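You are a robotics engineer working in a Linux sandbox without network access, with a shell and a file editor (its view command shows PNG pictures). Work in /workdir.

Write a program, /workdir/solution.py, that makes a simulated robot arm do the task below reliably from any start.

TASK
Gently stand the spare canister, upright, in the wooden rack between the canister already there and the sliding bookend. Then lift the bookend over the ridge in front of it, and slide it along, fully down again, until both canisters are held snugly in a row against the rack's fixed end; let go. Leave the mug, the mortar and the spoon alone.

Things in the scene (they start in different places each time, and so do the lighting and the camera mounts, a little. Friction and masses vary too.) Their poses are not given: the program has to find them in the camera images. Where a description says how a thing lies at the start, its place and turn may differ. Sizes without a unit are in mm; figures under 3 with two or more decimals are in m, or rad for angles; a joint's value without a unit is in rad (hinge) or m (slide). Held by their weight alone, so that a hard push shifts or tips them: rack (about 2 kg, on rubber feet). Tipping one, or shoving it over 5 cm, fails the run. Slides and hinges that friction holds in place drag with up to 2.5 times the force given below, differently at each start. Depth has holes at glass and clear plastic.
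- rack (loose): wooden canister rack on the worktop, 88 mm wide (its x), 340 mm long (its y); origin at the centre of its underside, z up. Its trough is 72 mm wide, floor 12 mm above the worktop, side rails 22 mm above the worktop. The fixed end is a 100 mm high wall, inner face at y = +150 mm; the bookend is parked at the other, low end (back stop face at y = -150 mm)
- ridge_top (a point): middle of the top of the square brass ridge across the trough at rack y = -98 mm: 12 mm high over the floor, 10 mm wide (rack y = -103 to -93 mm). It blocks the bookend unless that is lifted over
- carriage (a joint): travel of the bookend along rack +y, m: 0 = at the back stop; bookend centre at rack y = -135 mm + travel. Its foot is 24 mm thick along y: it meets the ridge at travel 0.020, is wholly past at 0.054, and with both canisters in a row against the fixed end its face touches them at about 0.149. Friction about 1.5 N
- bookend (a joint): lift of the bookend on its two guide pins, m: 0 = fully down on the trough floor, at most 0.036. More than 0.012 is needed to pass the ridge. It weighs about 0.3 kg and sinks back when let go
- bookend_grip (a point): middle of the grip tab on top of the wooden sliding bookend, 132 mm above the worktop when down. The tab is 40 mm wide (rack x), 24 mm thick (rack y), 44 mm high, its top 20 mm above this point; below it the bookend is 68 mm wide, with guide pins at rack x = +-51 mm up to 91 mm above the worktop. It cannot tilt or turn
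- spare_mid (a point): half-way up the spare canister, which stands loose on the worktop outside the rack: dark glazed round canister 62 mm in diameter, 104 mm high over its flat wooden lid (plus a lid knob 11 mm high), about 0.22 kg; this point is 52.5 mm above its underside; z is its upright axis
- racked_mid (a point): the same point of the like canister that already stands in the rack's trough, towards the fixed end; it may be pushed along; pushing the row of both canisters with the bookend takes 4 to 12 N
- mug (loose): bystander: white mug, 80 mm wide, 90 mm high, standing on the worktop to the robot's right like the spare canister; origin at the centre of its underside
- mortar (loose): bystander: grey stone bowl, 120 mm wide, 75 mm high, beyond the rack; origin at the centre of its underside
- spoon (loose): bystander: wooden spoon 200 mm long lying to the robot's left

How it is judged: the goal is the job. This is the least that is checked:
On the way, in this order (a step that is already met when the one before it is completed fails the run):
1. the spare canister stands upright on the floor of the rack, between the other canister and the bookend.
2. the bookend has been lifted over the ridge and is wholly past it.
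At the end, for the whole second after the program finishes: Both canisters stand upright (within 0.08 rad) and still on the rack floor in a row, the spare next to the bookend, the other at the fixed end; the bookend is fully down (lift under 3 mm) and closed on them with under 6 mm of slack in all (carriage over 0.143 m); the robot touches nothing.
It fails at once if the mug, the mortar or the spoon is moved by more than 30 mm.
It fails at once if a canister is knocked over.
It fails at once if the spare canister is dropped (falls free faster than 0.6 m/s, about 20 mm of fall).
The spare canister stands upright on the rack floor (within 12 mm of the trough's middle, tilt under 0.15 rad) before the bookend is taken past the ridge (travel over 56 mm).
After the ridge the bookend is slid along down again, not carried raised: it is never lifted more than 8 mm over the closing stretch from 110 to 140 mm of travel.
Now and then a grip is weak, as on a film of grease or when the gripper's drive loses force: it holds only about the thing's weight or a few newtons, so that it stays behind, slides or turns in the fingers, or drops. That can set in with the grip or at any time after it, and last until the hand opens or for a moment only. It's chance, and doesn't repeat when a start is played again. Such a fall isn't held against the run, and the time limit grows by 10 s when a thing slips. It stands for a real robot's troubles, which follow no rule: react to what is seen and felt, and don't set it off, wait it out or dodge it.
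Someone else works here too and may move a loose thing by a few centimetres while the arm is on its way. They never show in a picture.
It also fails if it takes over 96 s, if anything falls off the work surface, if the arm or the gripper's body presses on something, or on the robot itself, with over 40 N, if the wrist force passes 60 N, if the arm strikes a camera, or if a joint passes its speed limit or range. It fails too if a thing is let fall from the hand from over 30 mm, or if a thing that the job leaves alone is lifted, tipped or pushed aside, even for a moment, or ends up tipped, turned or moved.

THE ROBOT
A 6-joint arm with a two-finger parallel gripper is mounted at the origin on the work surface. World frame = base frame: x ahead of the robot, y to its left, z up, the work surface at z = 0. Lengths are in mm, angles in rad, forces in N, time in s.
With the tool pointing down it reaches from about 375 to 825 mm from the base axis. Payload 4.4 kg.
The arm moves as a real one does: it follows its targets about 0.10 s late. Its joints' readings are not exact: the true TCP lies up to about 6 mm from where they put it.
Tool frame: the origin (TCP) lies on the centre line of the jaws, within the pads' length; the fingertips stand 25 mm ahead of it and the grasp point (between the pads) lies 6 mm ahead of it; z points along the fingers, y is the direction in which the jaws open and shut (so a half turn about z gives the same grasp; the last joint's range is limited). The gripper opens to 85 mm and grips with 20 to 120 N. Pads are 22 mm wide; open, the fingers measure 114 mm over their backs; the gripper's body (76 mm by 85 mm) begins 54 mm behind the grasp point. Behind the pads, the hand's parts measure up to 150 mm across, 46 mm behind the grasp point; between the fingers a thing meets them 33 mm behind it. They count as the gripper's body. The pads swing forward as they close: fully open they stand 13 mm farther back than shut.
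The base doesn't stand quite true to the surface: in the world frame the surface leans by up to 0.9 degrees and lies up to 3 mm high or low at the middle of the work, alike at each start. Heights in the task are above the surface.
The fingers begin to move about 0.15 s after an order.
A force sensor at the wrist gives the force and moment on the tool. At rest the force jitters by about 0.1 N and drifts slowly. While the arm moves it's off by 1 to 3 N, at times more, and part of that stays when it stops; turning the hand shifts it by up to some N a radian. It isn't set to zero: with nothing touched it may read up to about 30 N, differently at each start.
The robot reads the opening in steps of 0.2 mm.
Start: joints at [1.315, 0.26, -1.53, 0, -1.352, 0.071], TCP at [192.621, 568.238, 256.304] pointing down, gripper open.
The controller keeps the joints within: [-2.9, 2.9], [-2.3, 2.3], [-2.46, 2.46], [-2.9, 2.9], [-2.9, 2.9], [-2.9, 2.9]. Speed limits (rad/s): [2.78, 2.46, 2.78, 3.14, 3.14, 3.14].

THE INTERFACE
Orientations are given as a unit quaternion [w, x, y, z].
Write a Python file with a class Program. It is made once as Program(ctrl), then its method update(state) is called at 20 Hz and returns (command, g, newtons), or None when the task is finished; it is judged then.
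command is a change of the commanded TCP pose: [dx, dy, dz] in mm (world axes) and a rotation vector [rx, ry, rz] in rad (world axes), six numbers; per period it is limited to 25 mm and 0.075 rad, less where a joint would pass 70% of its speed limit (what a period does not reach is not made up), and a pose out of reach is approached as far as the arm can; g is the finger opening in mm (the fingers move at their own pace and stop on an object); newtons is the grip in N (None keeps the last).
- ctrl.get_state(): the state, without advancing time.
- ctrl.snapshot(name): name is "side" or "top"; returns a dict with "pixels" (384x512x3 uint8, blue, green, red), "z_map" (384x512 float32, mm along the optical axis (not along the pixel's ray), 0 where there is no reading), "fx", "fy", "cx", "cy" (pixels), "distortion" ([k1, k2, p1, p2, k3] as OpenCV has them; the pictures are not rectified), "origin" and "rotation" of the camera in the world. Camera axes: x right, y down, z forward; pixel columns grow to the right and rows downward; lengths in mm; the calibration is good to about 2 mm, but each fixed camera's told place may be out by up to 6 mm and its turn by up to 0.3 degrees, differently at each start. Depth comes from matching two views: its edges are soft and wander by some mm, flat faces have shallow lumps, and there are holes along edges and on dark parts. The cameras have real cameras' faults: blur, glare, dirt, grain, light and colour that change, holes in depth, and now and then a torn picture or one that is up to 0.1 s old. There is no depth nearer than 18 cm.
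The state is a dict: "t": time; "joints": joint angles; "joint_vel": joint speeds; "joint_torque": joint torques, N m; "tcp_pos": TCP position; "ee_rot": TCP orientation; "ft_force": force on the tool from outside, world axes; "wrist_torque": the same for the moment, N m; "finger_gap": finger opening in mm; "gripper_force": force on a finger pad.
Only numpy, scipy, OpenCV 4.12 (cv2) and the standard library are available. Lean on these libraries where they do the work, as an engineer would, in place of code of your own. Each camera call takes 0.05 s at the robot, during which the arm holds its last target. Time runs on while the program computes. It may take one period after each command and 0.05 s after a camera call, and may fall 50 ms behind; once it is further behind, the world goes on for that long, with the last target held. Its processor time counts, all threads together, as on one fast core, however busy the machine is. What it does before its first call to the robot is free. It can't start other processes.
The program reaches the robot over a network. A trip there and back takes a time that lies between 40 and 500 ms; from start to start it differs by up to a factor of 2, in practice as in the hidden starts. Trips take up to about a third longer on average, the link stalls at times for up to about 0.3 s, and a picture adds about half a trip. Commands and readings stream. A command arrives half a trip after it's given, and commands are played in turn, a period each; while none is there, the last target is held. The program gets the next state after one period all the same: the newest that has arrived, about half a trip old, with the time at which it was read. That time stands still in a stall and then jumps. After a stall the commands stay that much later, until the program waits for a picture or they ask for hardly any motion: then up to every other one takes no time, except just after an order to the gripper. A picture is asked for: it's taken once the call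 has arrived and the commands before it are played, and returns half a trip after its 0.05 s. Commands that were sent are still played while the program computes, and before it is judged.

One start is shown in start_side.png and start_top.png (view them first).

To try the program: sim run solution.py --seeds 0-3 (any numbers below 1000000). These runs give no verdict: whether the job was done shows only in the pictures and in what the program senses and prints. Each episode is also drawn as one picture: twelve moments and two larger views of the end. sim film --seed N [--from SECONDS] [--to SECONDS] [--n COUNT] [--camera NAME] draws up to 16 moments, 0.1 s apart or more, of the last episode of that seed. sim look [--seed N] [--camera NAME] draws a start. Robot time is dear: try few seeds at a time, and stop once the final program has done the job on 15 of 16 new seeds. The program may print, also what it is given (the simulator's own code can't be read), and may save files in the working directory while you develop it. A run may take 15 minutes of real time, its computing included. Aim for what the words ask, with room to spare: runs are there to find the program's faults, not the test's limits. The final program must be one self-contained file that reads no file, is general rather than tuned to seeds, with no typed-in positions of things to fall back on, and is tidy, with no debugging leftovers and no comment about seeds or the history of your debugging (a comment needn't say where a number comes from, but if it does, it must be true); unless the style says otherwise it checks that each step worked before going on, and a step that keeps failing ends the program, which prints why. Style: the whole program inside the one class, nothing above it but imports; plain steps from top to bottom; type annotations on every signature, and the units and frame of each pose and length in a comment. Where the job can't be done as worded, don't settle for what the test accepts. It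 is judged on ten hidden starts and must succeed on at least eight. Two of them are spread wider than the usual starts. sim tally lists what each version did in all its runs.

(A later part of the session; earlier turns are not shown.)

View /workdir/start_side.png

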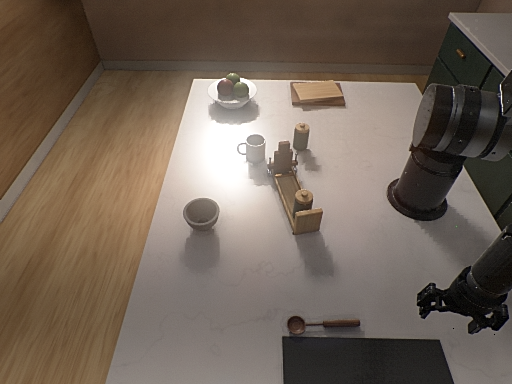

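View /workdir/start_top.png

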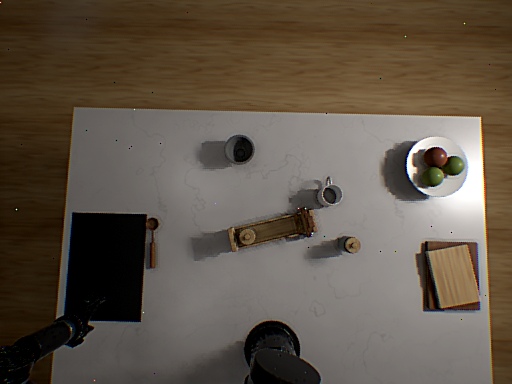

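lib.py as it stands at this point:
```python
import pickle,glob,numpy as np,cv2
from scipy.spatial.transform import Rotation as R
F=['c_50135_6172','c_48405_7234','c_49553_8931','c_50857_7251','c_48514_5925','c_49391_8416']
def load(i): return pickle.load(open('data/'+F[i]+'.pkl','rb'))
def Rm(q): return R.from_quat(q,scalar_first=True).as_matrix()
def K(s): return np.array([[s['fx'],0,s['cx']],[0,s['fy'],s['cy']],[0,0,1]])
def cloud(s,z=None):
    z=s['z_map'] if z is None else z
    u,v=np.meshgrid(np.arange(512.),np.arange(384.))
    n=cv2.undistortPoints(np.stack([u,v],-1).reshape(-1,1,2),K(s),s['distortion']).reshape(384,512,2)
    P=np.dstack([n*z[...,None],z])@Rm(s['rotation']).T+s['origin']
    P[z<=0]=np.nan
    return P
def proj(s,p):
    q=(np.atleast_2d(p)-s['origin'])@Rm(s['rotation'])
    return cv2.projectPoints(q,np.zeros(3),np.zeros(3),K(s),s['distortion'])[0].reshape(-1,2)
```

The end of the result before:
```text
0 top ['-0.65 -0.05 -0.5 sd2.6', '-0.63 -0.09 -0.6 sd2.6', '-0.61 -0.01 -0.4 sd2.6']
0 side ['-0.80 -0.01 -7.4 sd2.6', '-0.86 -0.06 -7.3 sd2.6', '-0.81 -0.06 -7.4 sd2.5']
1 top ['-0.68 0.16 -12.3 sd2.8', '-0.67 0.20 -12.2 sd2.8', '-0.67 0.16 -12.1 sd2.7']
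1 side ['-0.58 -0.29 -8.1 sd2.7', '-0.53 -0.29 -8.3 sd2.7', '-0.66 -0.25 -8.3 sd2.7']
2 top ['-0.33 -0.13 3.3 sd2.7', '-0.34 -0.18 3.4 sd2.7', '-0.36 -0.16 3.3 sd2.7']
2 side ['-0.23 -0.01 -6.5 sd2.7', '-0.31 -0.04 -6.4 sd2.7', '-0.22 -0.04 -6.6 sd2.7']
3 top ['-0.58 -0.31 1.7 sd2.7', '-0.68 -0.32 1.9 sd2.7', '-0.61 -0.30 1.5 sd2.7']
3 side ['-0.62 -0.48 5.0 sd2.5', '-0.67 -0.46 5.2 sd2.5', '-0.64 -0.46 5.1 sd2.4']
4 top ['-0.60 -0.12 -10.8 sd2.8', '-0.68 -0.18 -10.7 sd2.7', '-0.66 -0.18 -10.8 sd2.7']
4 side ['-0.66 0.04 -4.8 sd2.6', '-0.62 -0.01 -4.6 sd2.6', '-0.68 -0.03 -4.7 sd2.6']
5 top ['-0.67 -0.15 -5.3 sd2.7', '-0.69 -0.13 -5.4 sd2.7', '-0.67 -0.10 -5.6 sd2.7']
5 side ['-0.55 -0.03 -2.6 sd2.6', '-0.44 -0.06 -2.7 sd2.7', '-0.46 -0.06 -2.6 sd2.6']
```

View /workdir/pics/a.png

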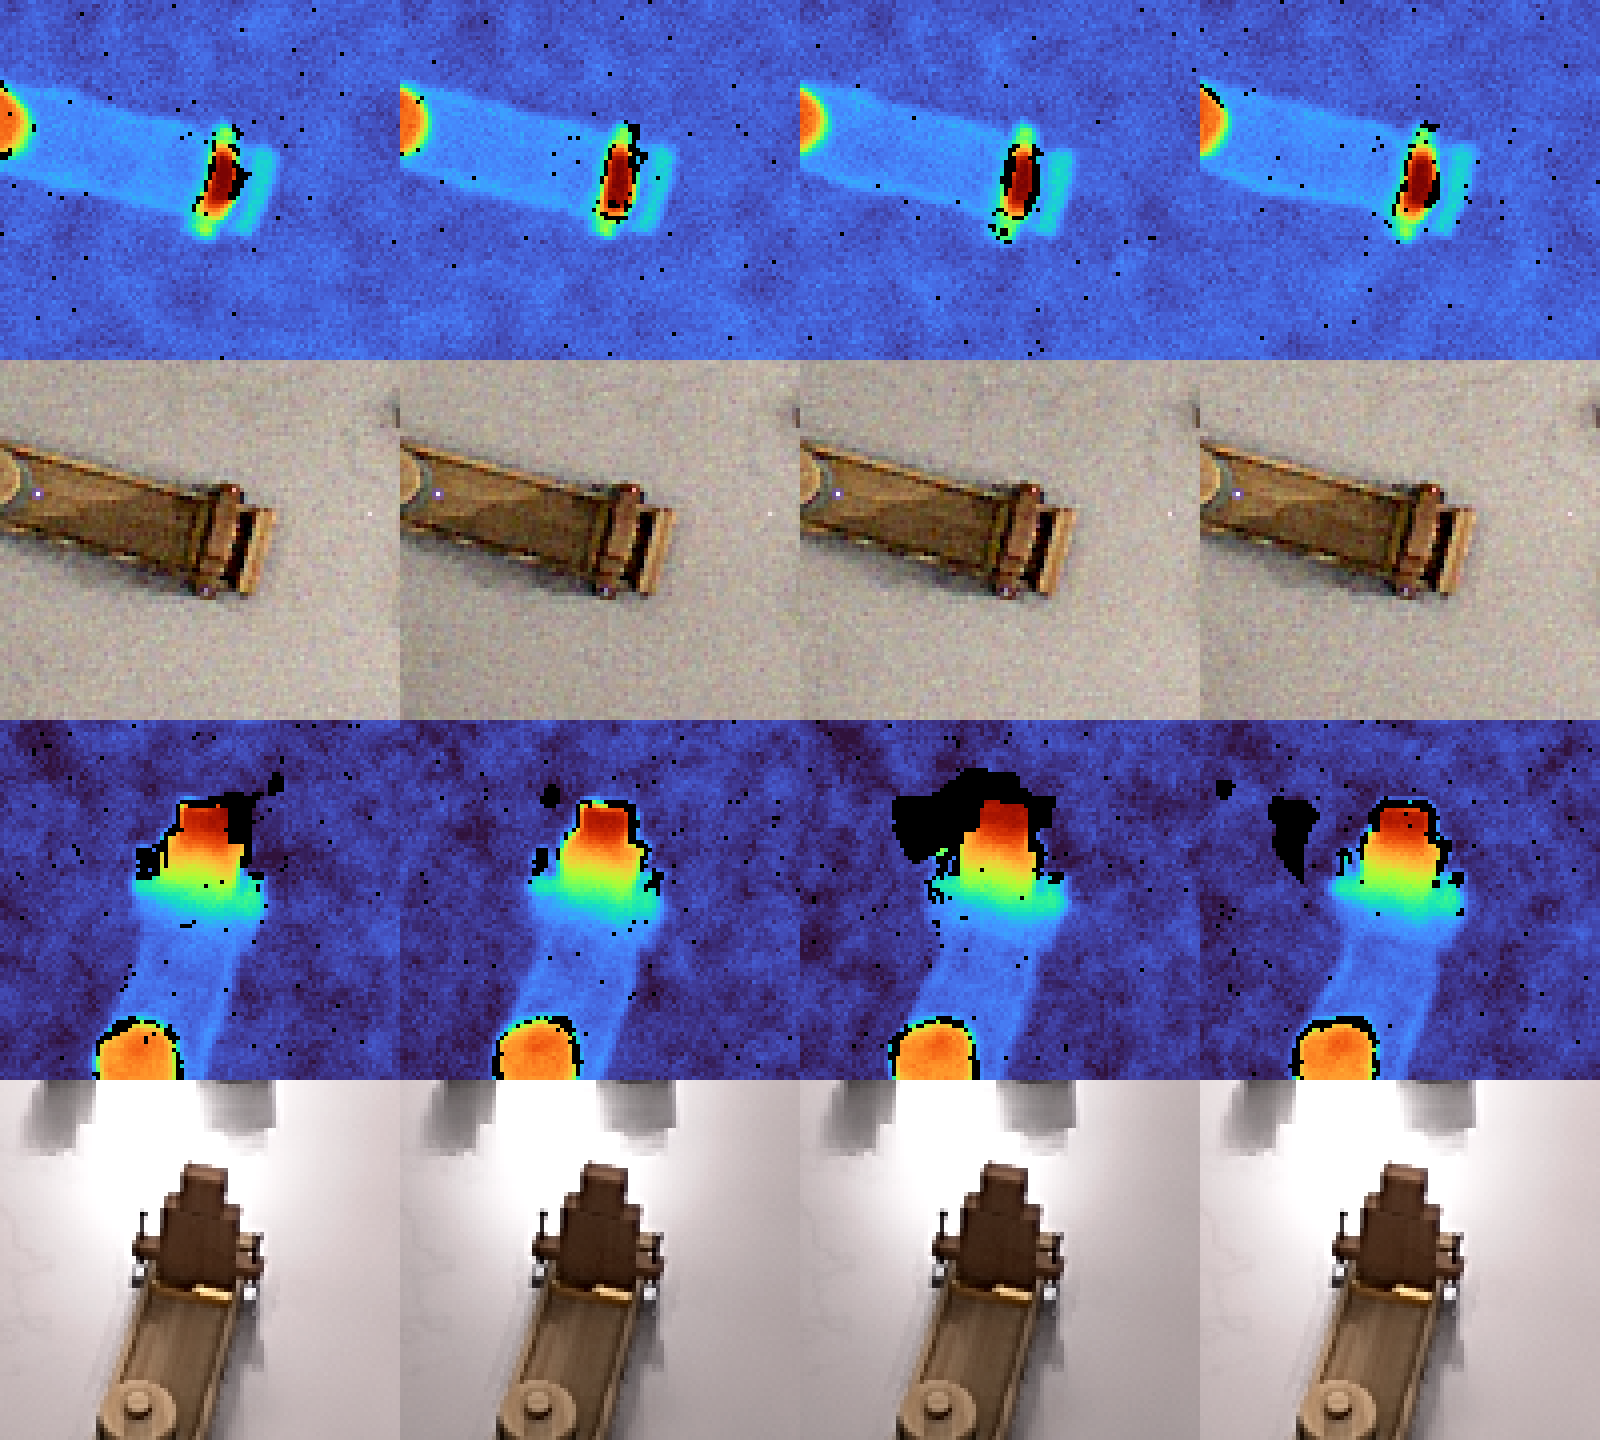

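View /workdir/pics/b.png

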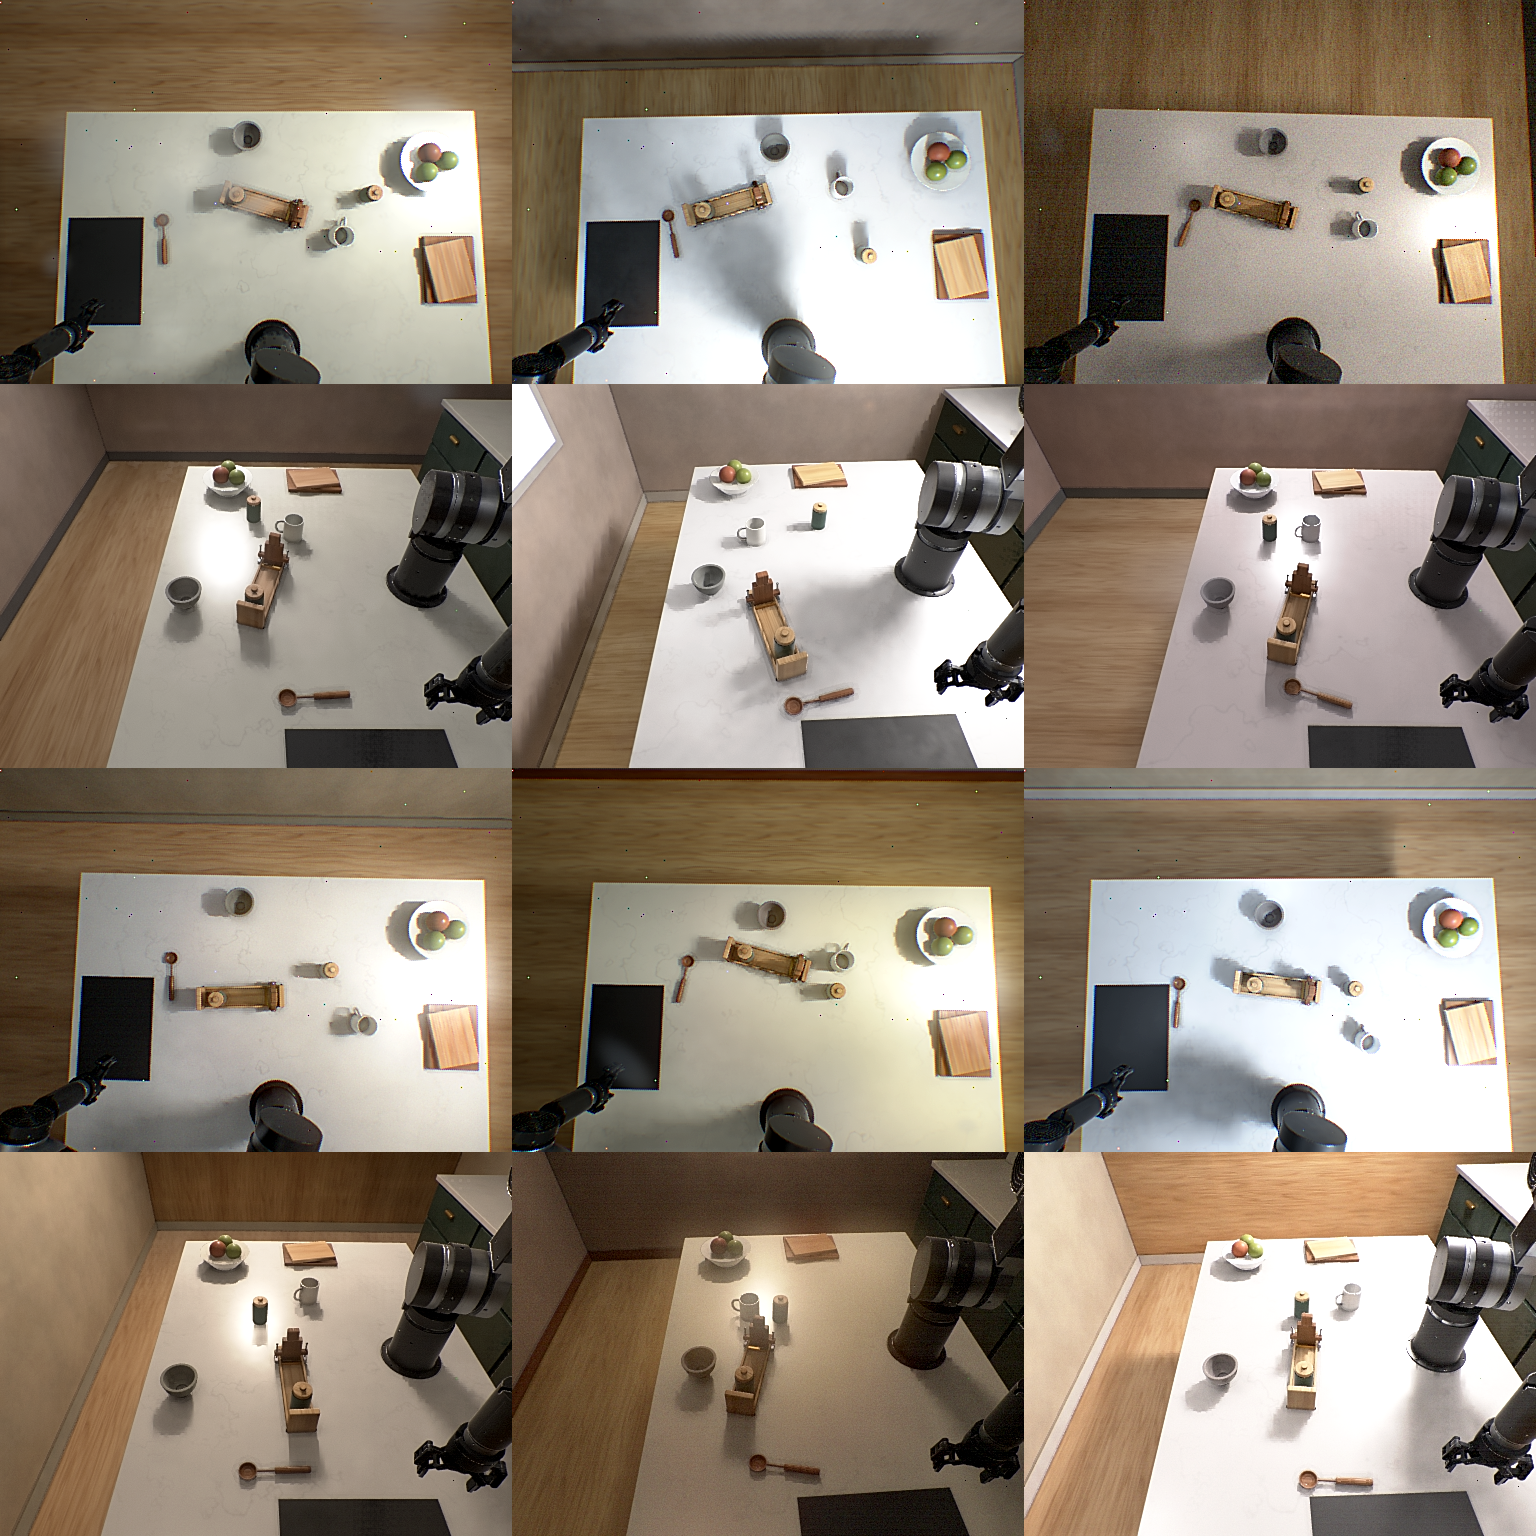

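```bash
cd /workdir; cat > per.py <<'E'
from lib import *
from scipy import optimize, ndimage
import time, warnings
warnings.simplefilter('ignore')
def plane(P):
    P=P[::2,::2].reshape(-1,3)
    Q=P[(P[:,0]>300)&(P[:,0]<800)&(abs(P[:,1])<400)&(abs(P[:,2])<30)]
    A=np.c_[Q[:,0]-550,Q[:,1],np.ones(len(Q))];k=np.ones(len(Q),bool)
    for _ in range(5):
        c=np.linalg.lstsq(A[k],Q[k,2],rcond=None)[0];r=Q[:,2]-A@c;k=abs(r)<2.2*r[k].std()
    return c
def setup(d,n=3):
    V={}
    for name in('top','side'):
        s=dict(d[name][0]);zs=np.array([x['z_map'] for x in d[name][:n]]);zs[zs==0]=np.nan
        z=np.nan_to_num(np.nanmedian(zs,0));c=plane(cloud(s,z))
        s['z_map']=z*s['origin'][2]/(s['origin'][2]-c[2]+0) ;s['c']=plane(cloud(s))
        s['pixels']=np.median([x['pixels'] for x in d[name][:n]],0).astype(np.float32);V[name]=s
    for s in V.values():
        c=s['c'];T=R.align_vectors([[0,0,1]],[[-c[0],-c[1],1]])[0];m=np.array([550,0,0.])
        s['origin']=T.apply(s['origin']-m)+m;s['rotation']=(T*R.from_quat(s['rotation'],scalar_first=True)).as_quat(scalar_first=True)
        s['P']=cloud(s)
        im=cv2.GaussianBlur(np.log(s['pixels']+20),(0,0),0.6)
        s['gx']=cv2.Sobel(im,-1,1,0,ksize=1)/2;s['gy']=cv2.Sobel(im,-1,0,1,ksize=1)/2
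    return V
G=4;X0,Y0=250,-600
def hmap(s):
    P=s['P'].reshape(-1,3);P=P[np.isfinite(P[:,2])];ij=np.round((P[:,:2]-[X0,Y0])/G).astype(int)
    m=(ij>=0).all(1)&(ij<[175,300]).all(1)&(P[:,2]>-20)&(P[:,2]<200);H=np.full((175,300),-99,np.float32);np.maximum.at(H,tuple(ij[m].T),P[m,2])
    idx=ndimage.distance_transform_edt(H<-50,return_distances=False,return_indices=True)
    return H[tuple(idx)]
def boxes(tr=0):
    c=-135+tr
    return np.array([[-44,44,-170,170,0,12],[-44,-36,-150,150,12,22],[36,44,-150,150,12,22],[-44,44,150,170,0,100],[-44,44,-170,-150,0,40],[-34,34,c-12,c+12,12,108],[-20,20,c-12,c+12,108,152],[-58,58,c-10,c+10,40,55]],float)
def coarse(H):
    g=np.arange(-47,48)*G;x,y=np.meshgrid(g,g,indexing='ij');best=(-1e18,)
    Hp=cv2.copyMakeBorder(H,47,47,47,47,cv2.BORDER_CONSTANT)
    for a in np.radians(np.arange(-180,180,4)):
        u=x*np.cos(a)+y*np.sin(a);v=-x*np.sin(a)+y*np.cos(a);T=np.zeros_like(u,np.float32)
        for b in boxes(5): T=np.maximum(T,((u>b[0])&(u<b[1])&(v>b[2])&(v<b[3]))*np.float32(b[5]))
        T[np.hypot(u,v-108)<31]=116
        M=((abs(u)<65)&(abs(v)<185)).astype(np.float32)
        r=2*cv2.matchTemplate(Hp,T,cv2.TM_CCORR)-cv2.matchTemplate(Hp*Hp,M,cv2.TM_CCORR)-(T*T).sum()
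        i=np.unravel_index(r.argmax(),r.shape)
        if r[i]>best[0]:best=(r[i],X0+G*i[0],Y0+G*i[1],a)
    return np.array(best[1:])
def cans(H,top):
    g=np.arange(-12,13)*G;r=np.hypot(*np.meshgrid(g,g));T=np.where(r<31,top,top-104).astype(np.float32);M=((r<25)|((r>38)&(r<50))).astype(np.float32)
    e=np.sqrt(cv2.matchTemplate(H,T,cv2.TM_SQDIFF,mask=M)/M.sum());i=np.unravel_index(e.argmin(),e.shape)
    return np.array([X0+G*(i[0]+12),Y0+G*(i[1]+12)],float),e[i]
def tow(p,pose):
    c,s=np.cos(pose[2]),np.sin(pose[2]);return p@np.array([[c,s,0],[-s,c,0],[0,0,1]])+[pose[0],pose[1],0]
def boxedges(B):
    out=[]
    for b in B:
        b=b.reshape(3,2)
        for ax in range(3):
            o=[k for k in range(3) if k!=ax]
            for i in(0,1):
                for j in(0,1):
                    t=np.arange(b[ax,0]+2,b[ax,1]-1,4);p=np.zeros((len(t),3));p[:,ax]=t;p[:,o[0]]=b[o[0],i];p[:,o[1]]=b[o[1],j];out.append(p)
    return np.vstack(out)
if __name__=='__main__':
  rows=[]
  for i in range(6):
    V=setup(load(i),5);t=time.time();H=hmap(V['top']);p=coarse(H);print(p,cans(H,104),time.time()-t)
    r=[]
    # ortho views at several heights
    for name,z in(('top',22),('top',100),('top',40)):
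        u,v=np.meshgrid(np.arange(-80,80,.5),np.arange(-200,200,.5));q=proj(V[name],tow(np.c_[u.ravel(),v.ravel(),np.full(u.size,z)],p)).reshape(*u.shape,2).astype(np.float32)
        im=cv2.remap(V[name]['pixels'],q,None,cv2.INTER_CUBIC).clip(0,255).astype(np.uint8);im[::40,::40]=(0,0,255);r.append(im)
    for y in(-120,170):
        u,v=np.meshgrid(np.arange(-80,80,.5),np.arange(180,-20,-.5));q=proj(V['side'],tow(np.c_[u.ravel(),np.full(u.size,y),v.ravel()],p)).reshape(*u.shape,2).astype(np.float32)
        im=cv2.remap(V['side']['pixels'],q,None,cv2.INTER_CUBIC).clip(0,255).astype(np.uint8);im[::40,::40]=(0,0,255);r.append(im)
    rows.append(np.hstack(r[:2]+[np.vstack(r[3:])]))
  cv2.imwrite('pics/a.png',np.vstack([np.hstack([rows[1],rows[3]]),np.hstack([rows[5],rows[0]])]))
E
python3 per.py
```

View /workdir/pics/a.png

```text
[ 5.6600000e+02  2.8000000e+01 -2.7925268e-01] (array([ 598., -392.]), np.float32(19.379501)) 0.29267120361328125
[5.6600000e+02 2.4400000e+02 2.7925268e-01] (array([ 350., -304.]), np.float32(15.618403)) 0.2645742893218994
[ 5.5000000e+02  1.6800000e+02 -2.7925268e-01] (array([ 642., -276.]), np.float32(16.43897)) 0.26418280601501465
[4.38000000e+02 1.44000000e+02 6.98131701e-02] (array([ 554., -204.]), np.float32(11.750227)) 0.2646067142486572
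[ 6.1800000e+02  8.4000000e+01 -2.7925268e-01] (array([ 494., -192.]), np.float32(10.154232)) 0.26372551918029785
[ 4.9400000e+02  7.6000000e+01 -1.3962634e-01] (array([ 482., -228.]), np.float32(11.942274)) 0.27371692657470703
```

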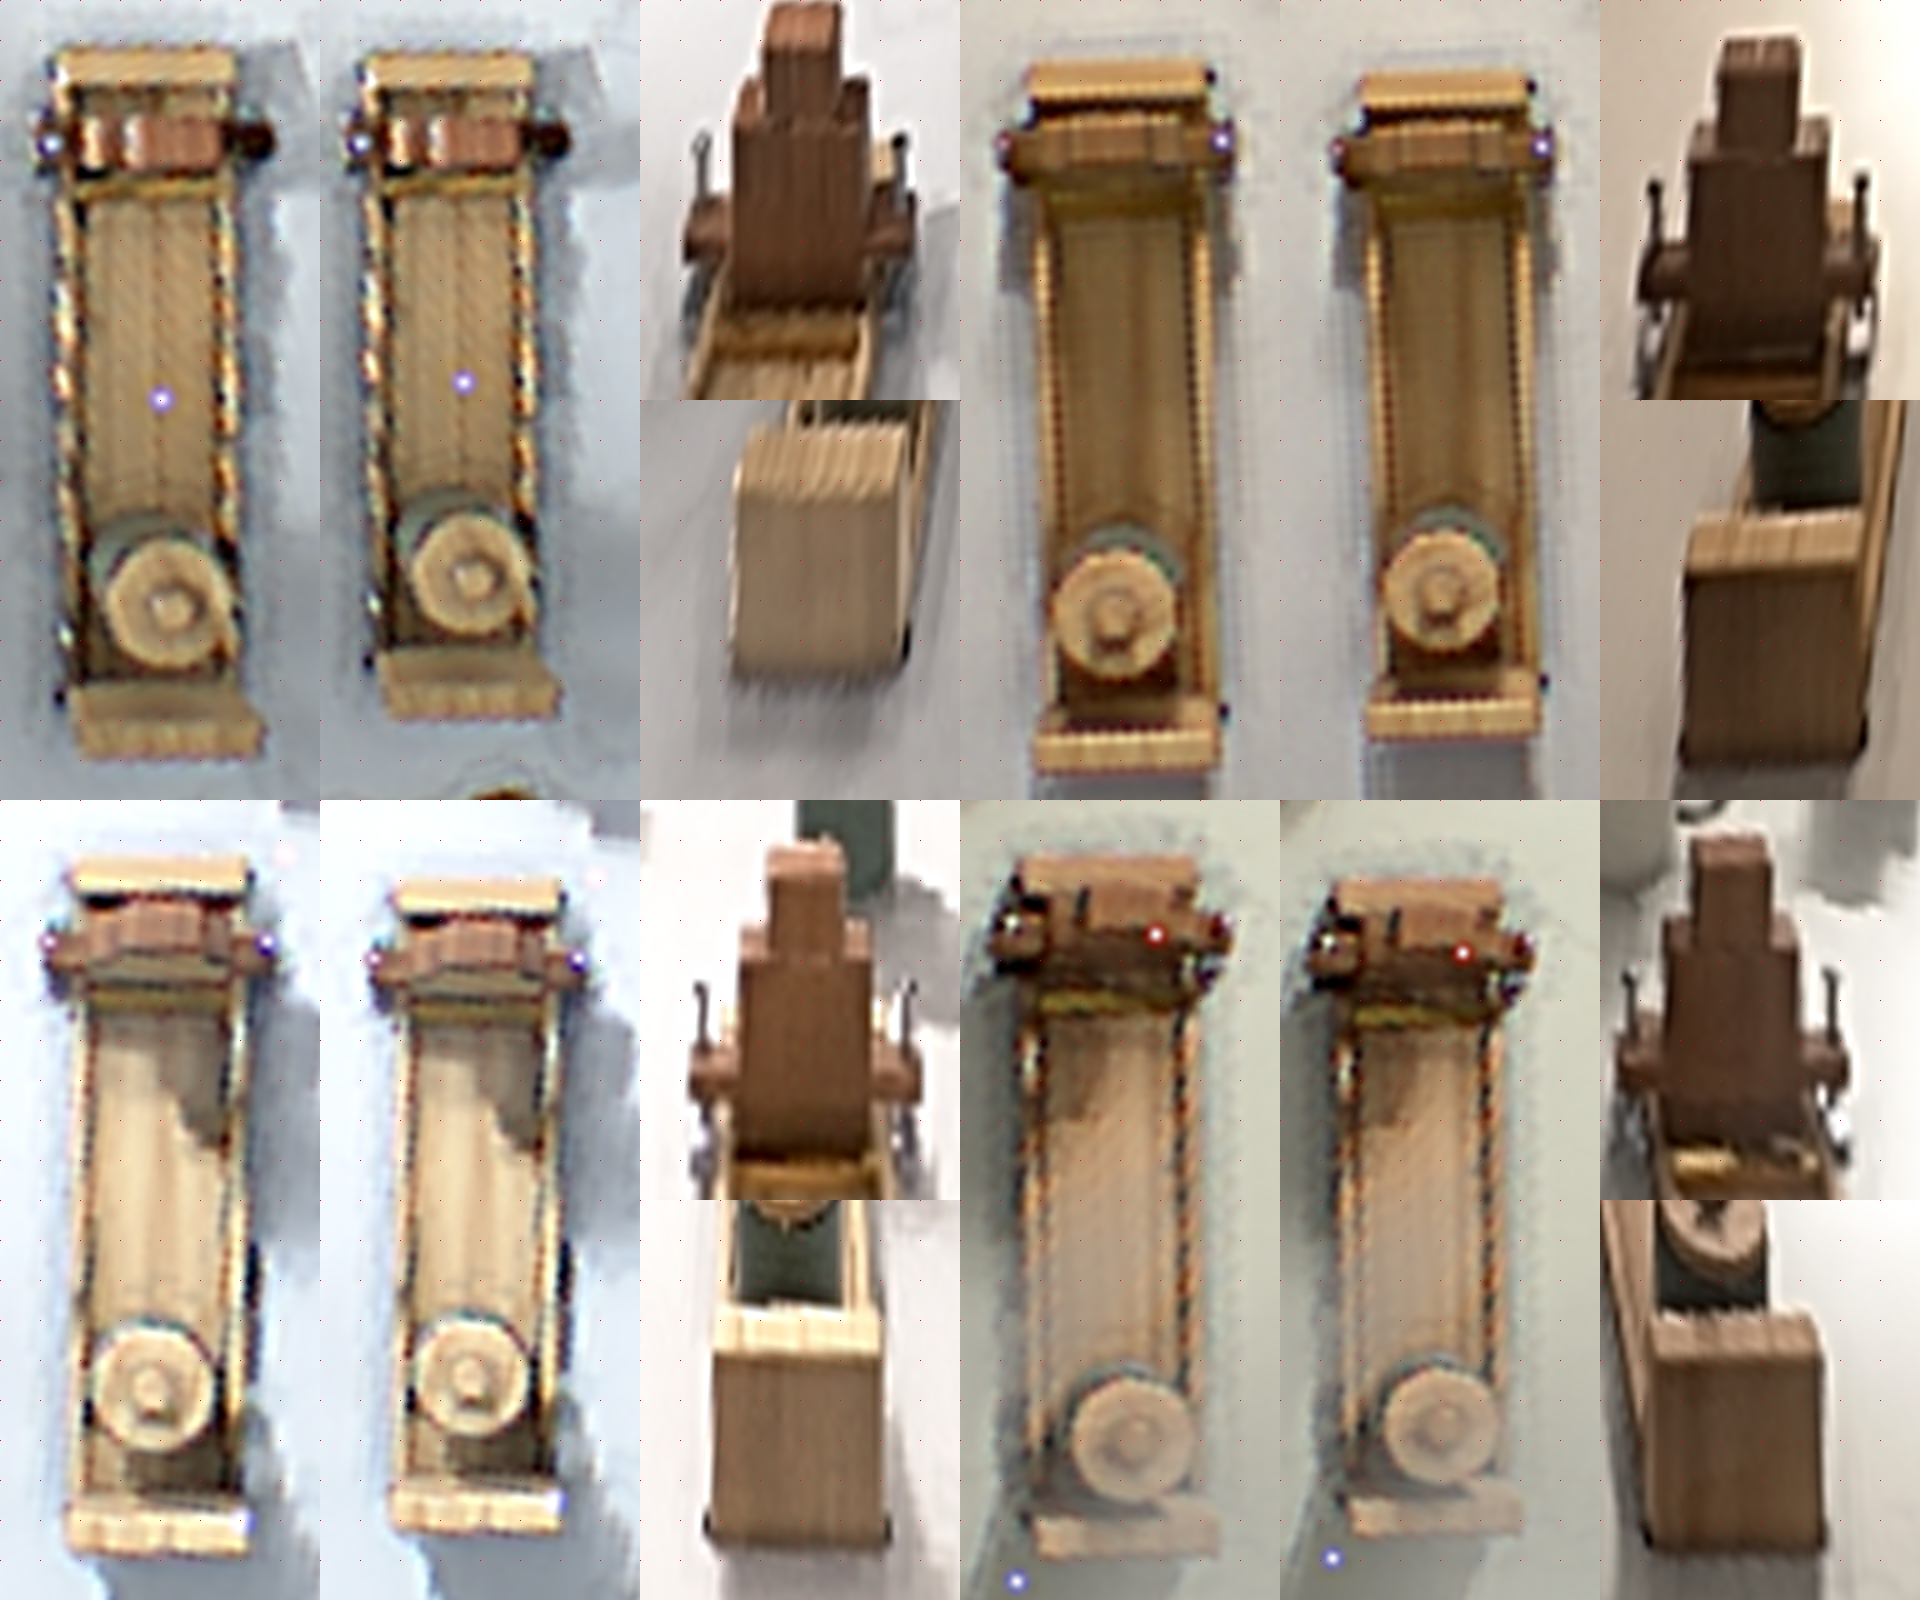

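```bash
cd /workdir; cat > per2.py <<'E'
from per import *
def rack_edges(tr):
    c=-135+tr;L=[]
    for s in(-1,1):
        L+=[((44*s,-100,22),(44*s,150,22)),((44*s,-100,2),(44*s,150,2)),((44*s,170,2),(44*s,170,100)),((44*s,150,22),(44*s,150,100)),((44*s,150,100),(44*s,170,100))]
        for y in(c-12,c+12):
            L+=[((34*s,y,60),(34*s,y,108)),((20*s,y,108),(20*s,y,152))]
        L+=[((20*s,c-12,152),(20*s,c+12,152)),((34*s,c-12,108),(34*s,c+12,108)),((20*s,c-12,108),(34*s,c-12,108))]
    for y,z,w in((170,100,44),(150,100,44),(170,2,44),(c-12,152,20),(c+12,152,20),(-170,40,44)):L.append(((-w,y,z),(w,y,z)))
    P=[];T=[]
    for a,b in np.array(L,float):
        n=max(2,int(np.linalg.norm(b-a)/4));P.append(a+((np.arange(n)+.5)/n)[:,None]*(b-a));T.append(np.tile((b-a)/np.linalg.norm(b-a),(n,1)))
    return np.vstack(P),np.vstack(T)
def visible(P,eye,B):
    d=eye-P;d/=np.linalg.norm(d,axis=1,keepdims=True)
    lo=(B[:,0::2]+.5-P[:,None])/d[:,None];hi=(B[:,1::2]-.5-P[:,None])/d[:,None]
    a=np.minimum(lo,hi).max(2);b=np.maximum(lo,hi).min(2)
    return ~((a<b)&(b>0)).any(1)
def score(s,P,N):
    q=proj(s,P).astype(np.float32)[None]
    g=cv2.remap(s['gx'],q,None,cv2.INTER_CUBIC)[0]*N[:,:1]+cv2.remap(s['gy'],q,None,cv2.INTER_CUBIC)[0]*N[:,1:]
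    l=g.mean(1);c=np.linalg.norm(g-l[:,None],axis=1)
    return np.log1p(np.hypot(l,3*c)/.15).mean()
def normals(s,P,T):
    t=proj(s,P+T)-proj(s,P);t/=np.linalg.norm(t,axis=1,keepdims=True);return np.c_[-t[:,1],t[:,0]]
def search(f,x0,grid,step):
    import itertools
    x=min((x0+np.array(o) for o in itertools.product(*grid)),key=f)
    r=optimize.minimize(f,x,method='Nelder-Mead',options=dict(initial_simplex=np.vstack([x,x+np.diag(step)]),xatol=.1,fatol=1e-4));return r.x,-r.fun
def fit_rack(s,p,tr=5):
    P,T=rack_edges(tr);e=s['origin']-[p[0],p[1],0];e=tow(e[None],[0,0,-p[2]])[0]
    v=visible(P,e,np.vstack([boxes(tr),[-28,28,75,130,12,116]]));P,T=P[v],T[v];N=normals(s,tow(P,p),tow(T,[0,0,p[2]]));m=(P[:,1]<-105)&(P[:,2]>50)
    f=lambda x:-score(s,tow(P+np.outer(m,[0,x[3],0]),[x[0],x[1],x[2]/150]),N)
    g=np.arange(-15,16,3.);x,sc=search(f,np.array([p[0],p[1],p[2]*150,0]),[g,g,[-4,0,4],[0]],[1.5,1.5,1.5,2])
    return np.array([x[0],x[1],x[2]/150]),tr+x[3],sc,tow(P+np.outer(m,[0,x[3],0]),[x[0],x[1],x[2]/150])
def can_edges(s,c):
    e=s['origin']-c;a0=np.arctan2(e[1],e[0]);P=[];T=[]
    for z,a in((104,np.linspace(-np.pi,np.pi,40,endpoint=False)),(1,np.linspace(-1.4,1.4,20))):
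        P.append(np.c_[31*np.cos(a0+a),31*np.sin(a0+a),0*a+z]);T.append(np.c_[-np.sin(a0+a),np.cos(a0+a),0*a])
    if np.hypot(*e[:2])>500 and e[2]<1100:
      for a in(a0-1.54,a0+1.54):
        z=np.linspace(4,96,20);P.append(np.c_[0*z+31*np.cos(a),0*z+31*np.sin(a),z]);T.append(np.c_[0*z,0*z,0*z+1])
    return np.vstack(P),np.vstack(T)
def fit_can(s,c):
    P,T=can_edges(s,c);N=normals(s,P+c,T);g=np.arange(-16,17,2.)
    x,sc=search(lambda x:-score(s,P+[x[0],x[1],c[2]],N),c[:2],[g,g],[1,1]);return x,sc,P+[x[0],x[1],c[2]]
if __name__=='__main__':
  np.set_printoptions(precision=1,suppress=True)
  rows=[]
  for i in range(6):
    V=setup(load(i),3);H=hmap(V['top']);p=coarse(H);c=cans(H,104)[0];r=[];res=[]
    for n,s in V.items():
        t=time.time();q,tr,sc,P=fit_rack(s,p);x,sc2,P2=fit_can(s,np.r_[c,0]);res.append(np.r_[q[:2],x])
        print(i,n,(q-p)*[1,1,57.3],'tr %.1f sc %.2f'%(tr,sc),x-c,'%.2f t %.2f'%(sc2,time.time()-t),s['c']*[57.3,57.3,1])
        im=cv2.resize(s['pixels'].astype(np.uint8),None,fx=5,fy=5,interpolation=cv2.INTER_CUBIC)
        for u in proj(s,np.vstack([P,P2])):cv2.circle(im,tuple(((u+.5)*5).astype(int)),1,(0,255,0),-1)
        u=(proj(s,np.r_[(p[:2]*1.5+c)/2.5,50])[0]*5).astype(int);w,h=(470,220) if n=='top' else (220,470)
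        im=im[max(u[1]-h,0):max(u[1]-h,0)+2*h,u[0]-w:u[0]+w];r.append(im if n=='top' else np.rot90(im))
    print('   diff',res[1]-res[0])
    rows.append(np.hstack(r))
  cv2.imwrite('pics/a.png',np.vstack([rows[k] for k in(0,1,4,5)]))
E
python3 per2.py
```

View /workdir/pics/a.png

```text
0 top [-4.7  0.7 -1.2] tr 10.0 sc 0.97 [-3.8 11.1] 1.10 t 0.12 [-0.6 -0.  -0. ]
0 side [-13.9   4.   -0.3] tr 12.0 sc 1.14 [-8.5 11.2] 1.15 t 0.12 [-0.8 -0.  -0. ]
   diff [-9.3  3.3 -4.7  0.1]
1 top [ -3.2 -10.1  -1.3] tr 7.7 sc 1.15 [ 5.  12.6] 0.91 t 0.12 [-0.7  0.2 -0. ]
1 side [  3.9 -16.5  -1.5] tr 16.0 sc 1.02 [5.  0.3] 0.99 t 0.13 [-0.6 -0.3  0. ]
   diff [  7.1  -6.4   0.1 -12.3]
2 top [-1.  -6.1  1.4] tr 1.0 sc 1.39 [2.4 8.9] 1.14 t 0.12 [-0.4 -0.2  0. ]
2 side [1.1 1.3 2.5] tr 21.6 sc 1.19 [ 4.5 18.8] 1.23 t 0.12 [-0.3 -0.  -0. ]
   diff [2.1 7.4 2.1 9.9]
3 top [ 2.8  0.2 -1.3] tr 3.9 sc 1.23 [-1.1 10.2] 1.02 t 0.12 [-0.6 -0.3  0. ]
3 side [ 3.4  3.2 -1.8] tr 12.0 sc 1.22 [-1.3  6.9] 1.29 t 0.11 [-0.7 -0.5 -0. ]
   diff [ 0.6  3.  -0.3 -3.3]
4 top [-5.1 -0.7  1.8] tr 5.8 sc 1.35 [-1.2 13.4] 1.16 t 0.12 [-0.7 -0.2 -0. ]
4 side [-2.7  5.5  2.2] tr 14.4 sc 1.10 [ 5.6 17.5] 0.87 t 0.13 [-0.7  0.   0. ]
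   diff [2.4 6.2 6.8 4.1]
5 top [-1.9 -3.   0.3] tr 13.6 sc 1.08 [-0.3 10.9] 0.86 t 0.11 [-0.7 -0.1 -0. ]
5 side [ 1.7 -2.3  0.8] tr 19.7 sc 1.05 [ 2.9 17.8] 0.89 t 0.11 [-0.5 -0.  -0. ]
   diff [3.7 0.7 3.3 6.9]
```

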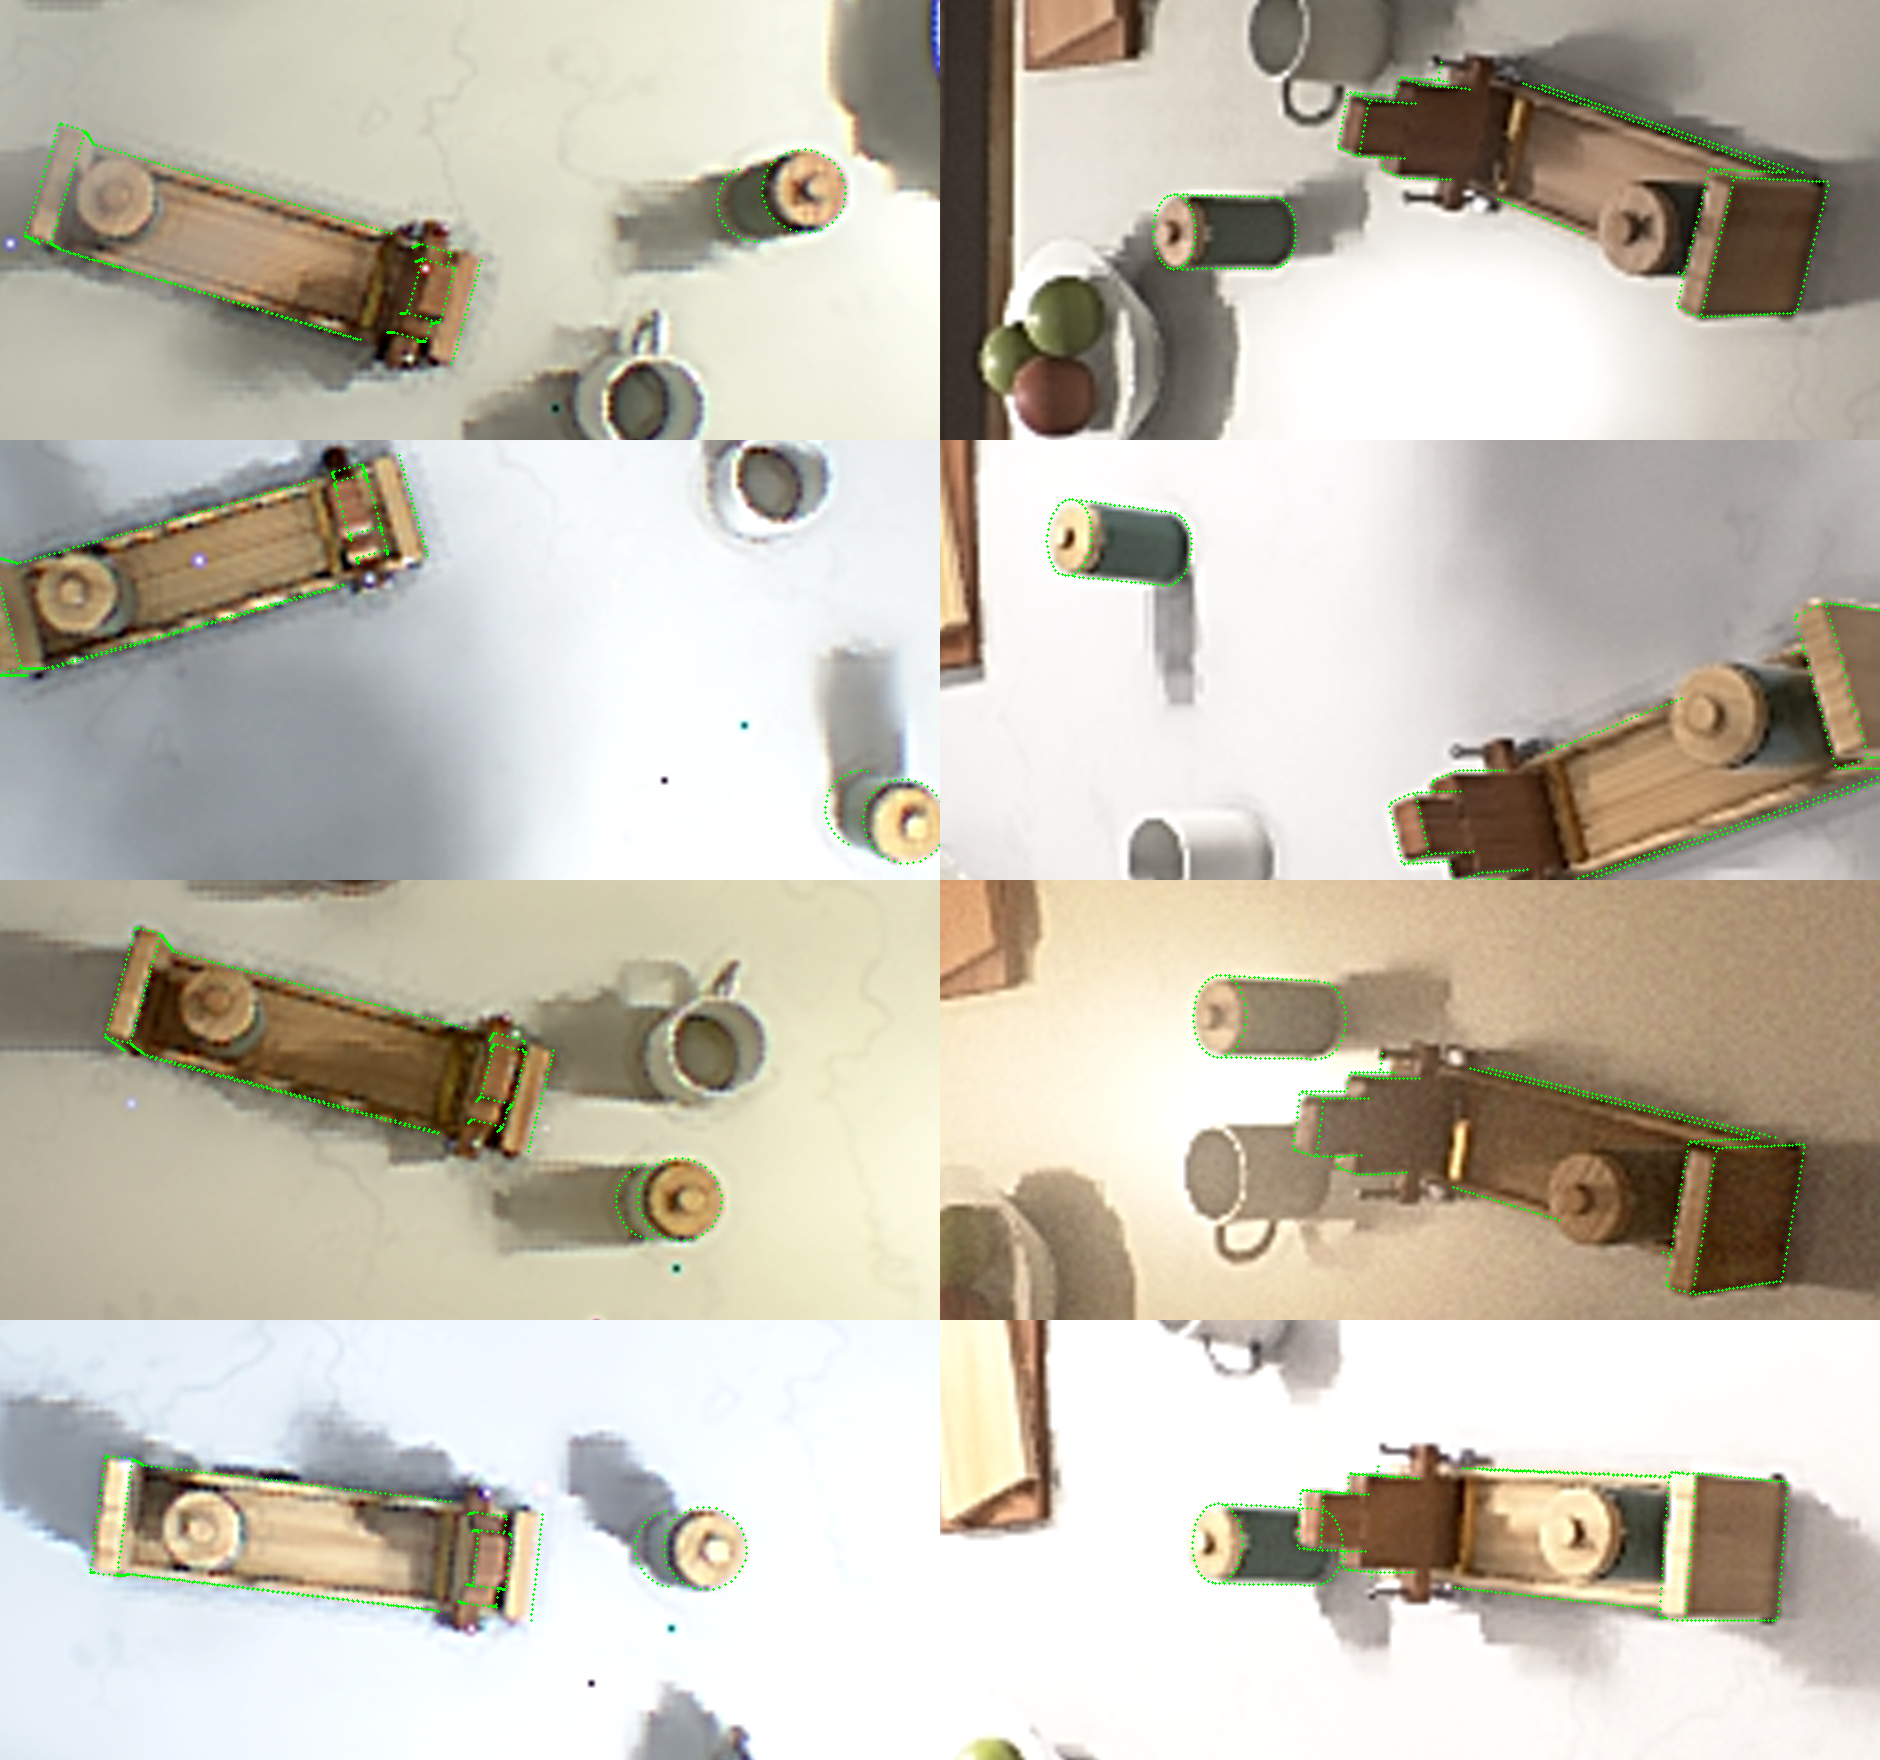

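```bash
cd /workdir; cat > dims.py <<'E'
from per2 import *
np.set_printoptions(precision=1,suppress=True,linewidth=200)
def peak(s,P,T,D,rng=8):
    N=normals(s,P,T);o=np.arange(-rng,rng,.25);v=[score(s,P+k*D,N) for k in o];return o[np.argmax(v)]
for i in range(6):
    V=setup(load(i),5);H=hmap(V['top']);p=coarse(H);c=cans(H,104)[0]
    for n,s in V.items():
        q,tr,sc,_=fit_rack(s,p);cc=-135+tr;out=[]
        def L(a,b,D):
            a,b=np.array(a,float),np.array(b,float);P=a+np.linspace(0.1,.9,20)[:,None]*(b-a)
            return peak(s,tow(P,q),tow(np.tile((b-a)/np.linalg.norm(b-a),(20,1)),[0,0,q[2]]),tow(np.array([D],float),[0,0,q[2]]))
        ys=[L((-w,y,z),(w,y,z),(0,1,0)) for y,z,w in((170,2,44),(170,100,44),(150,100,44),(cc+12,152,20),(cc-12,152,20),(-150,40,44),(-170,40,44),(-93,24,30),(-103,24,30))]
        xs=[L((44*k,-80,22),(44*k,60,22),(1,0,0)) for k in(-1,1)]+[L((44*k,170,10),(44*k,170,100),(1,0,0)) for k in(-1,1)]+[L((34*k,cc,60),(34*k,cc,105),(1,0,0)) for k in(-1,1)]
        x,_,_=fit_can(s,np.r_[c,0]);C=np.r_[x,0];e=s['origin']-C;a0=np.arctan2(e[1],e[0]);cs=[]
        for z,a in((1,0),(104,np.pi),(96,0),(104,0)):
            a=a0+a+np.linspace(-.7,.7,15);U=np.c_[np.cos(a),np.sin(a),0*a];cs.append(peak(s,C+31*U+[0,0,z],np.c_[-U[:,1],U[:,0],0*a],U))
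        for a in(a0-1.54,a0+1.54):
            U=np.array([np.cos(a),np.sin(a),0]);cs.append(peak(s,C+31*U+np.outer(np.linspace(10,90,15),[0,0,1]),np.tile([0,0,1.],(15,1)),U))
        print(i,n[:3],'%.0f'%tr,np.array(ys),np.array(xs),np.array(cs))
E
python3 dims.py | sort -k2,2 -s
```

```text
0 sid 12 [-0.8 -1.5  1.  -4.8  3.5 -7.8  7.8 -7.8  2.2] [-2.  -2.5 -6.   1.   1.2  1.8] [-1.  -3.8  7.8 -1.2 -1.8 -1.8]
1 sid 16 [-0.5 -0.2  0.8 -0.8  2.5  5.5  6.2  7.8  0.2] [ 3.8  1.  -0.8 -4.8 -1.  -2.2] [-2.8 -7.   2.2  7.8 -2.5 -2.8]
2 sid 22 [-0.5 -1.2  1.  -4.8  3.2 -8.   2.   0.5  0.8] [-1.2 -2.8  2.8  0.5  1.2  0.5] [-1.8 -8.   3.2  7.8 -2.  -1.8]
3 sid 12 [ 0.  -1.2  1.  -4.5  2.2  1.5 -8.  -7.8  2.2] [ 5.5  2.2 -1.5  1.2 -1.5 -1. ] [-1.2 -7.   6.  -2.8 -2.  -2. ]
4 sid 15 [ 0.  -1.2  1.  -7.   1.5 -8.   7.8  1.   1.8] [-1.5 -3.2 -0.5  1.   0.2  2.2] [-4.  -3.5 -8.  -5.8 -1.5 -1.8]
5 sid 19 [ 0.  -0.8  1.2 -2.2  1.2 -8.  -8.   0.5 -0.8] [ 5.  -8.   1.  -2.2  0.2 -1.8] [-3.  -8.  -5.2  2.5 -2.5 -3. ]
0 top 10 [-7.  -1.5  0.8 -7.2 -1.2 -1.8  1.5  2.5  0.2] [-0.2 -2.   2.   4.  -1.8  7.8] [-3.5 -0.8 -8.  -7.8 -1.2 -0.8]
1 top 8 [ 4.2 -3.   1.   5.  -8.   0.8  2.  -7.8  2.2] [ 5.5  0.8  2.2  2.5 -6.2  7.8] [-6.  -2.  -8.  -7.5 -8.  -4.5]
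2 top 0 [-0.5  0.2 -0.5 -8.   2.2  0.2  2.5 -8.   0.5] [ 6.8 -3.8  0.2  2.2  7.8 -1. ] [ 0.2 -4.8 -4.2 -2.  -1.8 -4.8]
3 top 4 [-0.2  0.   0.2  1.5 -1.2 -0.2  1.2  2.   2. ] [ 5.   0.8 -3.   0.8 -8.   7.8] [-8.  -0.5 -2.  -8.  -1.2 -0.8]
4 top 6 [-2.5  1.  -0.2  0.5 -0.8  1.   4.8  4.2 -7. ] [-1.2 -4.5  2.8  7.8  5.2  7.8] [-7.2 -1.  -3.  -1.8 -2.  -2.8]
5 top 13 [ 7.8 -0.2 -8.  -2.  -1.2  1.2  4.2  2.2  1.8] [ 5.  -0.2  1.8  0.8 -8.   7.8] [-3.8 -2.8 -8.  -8.  -2.2 -3.2]
```

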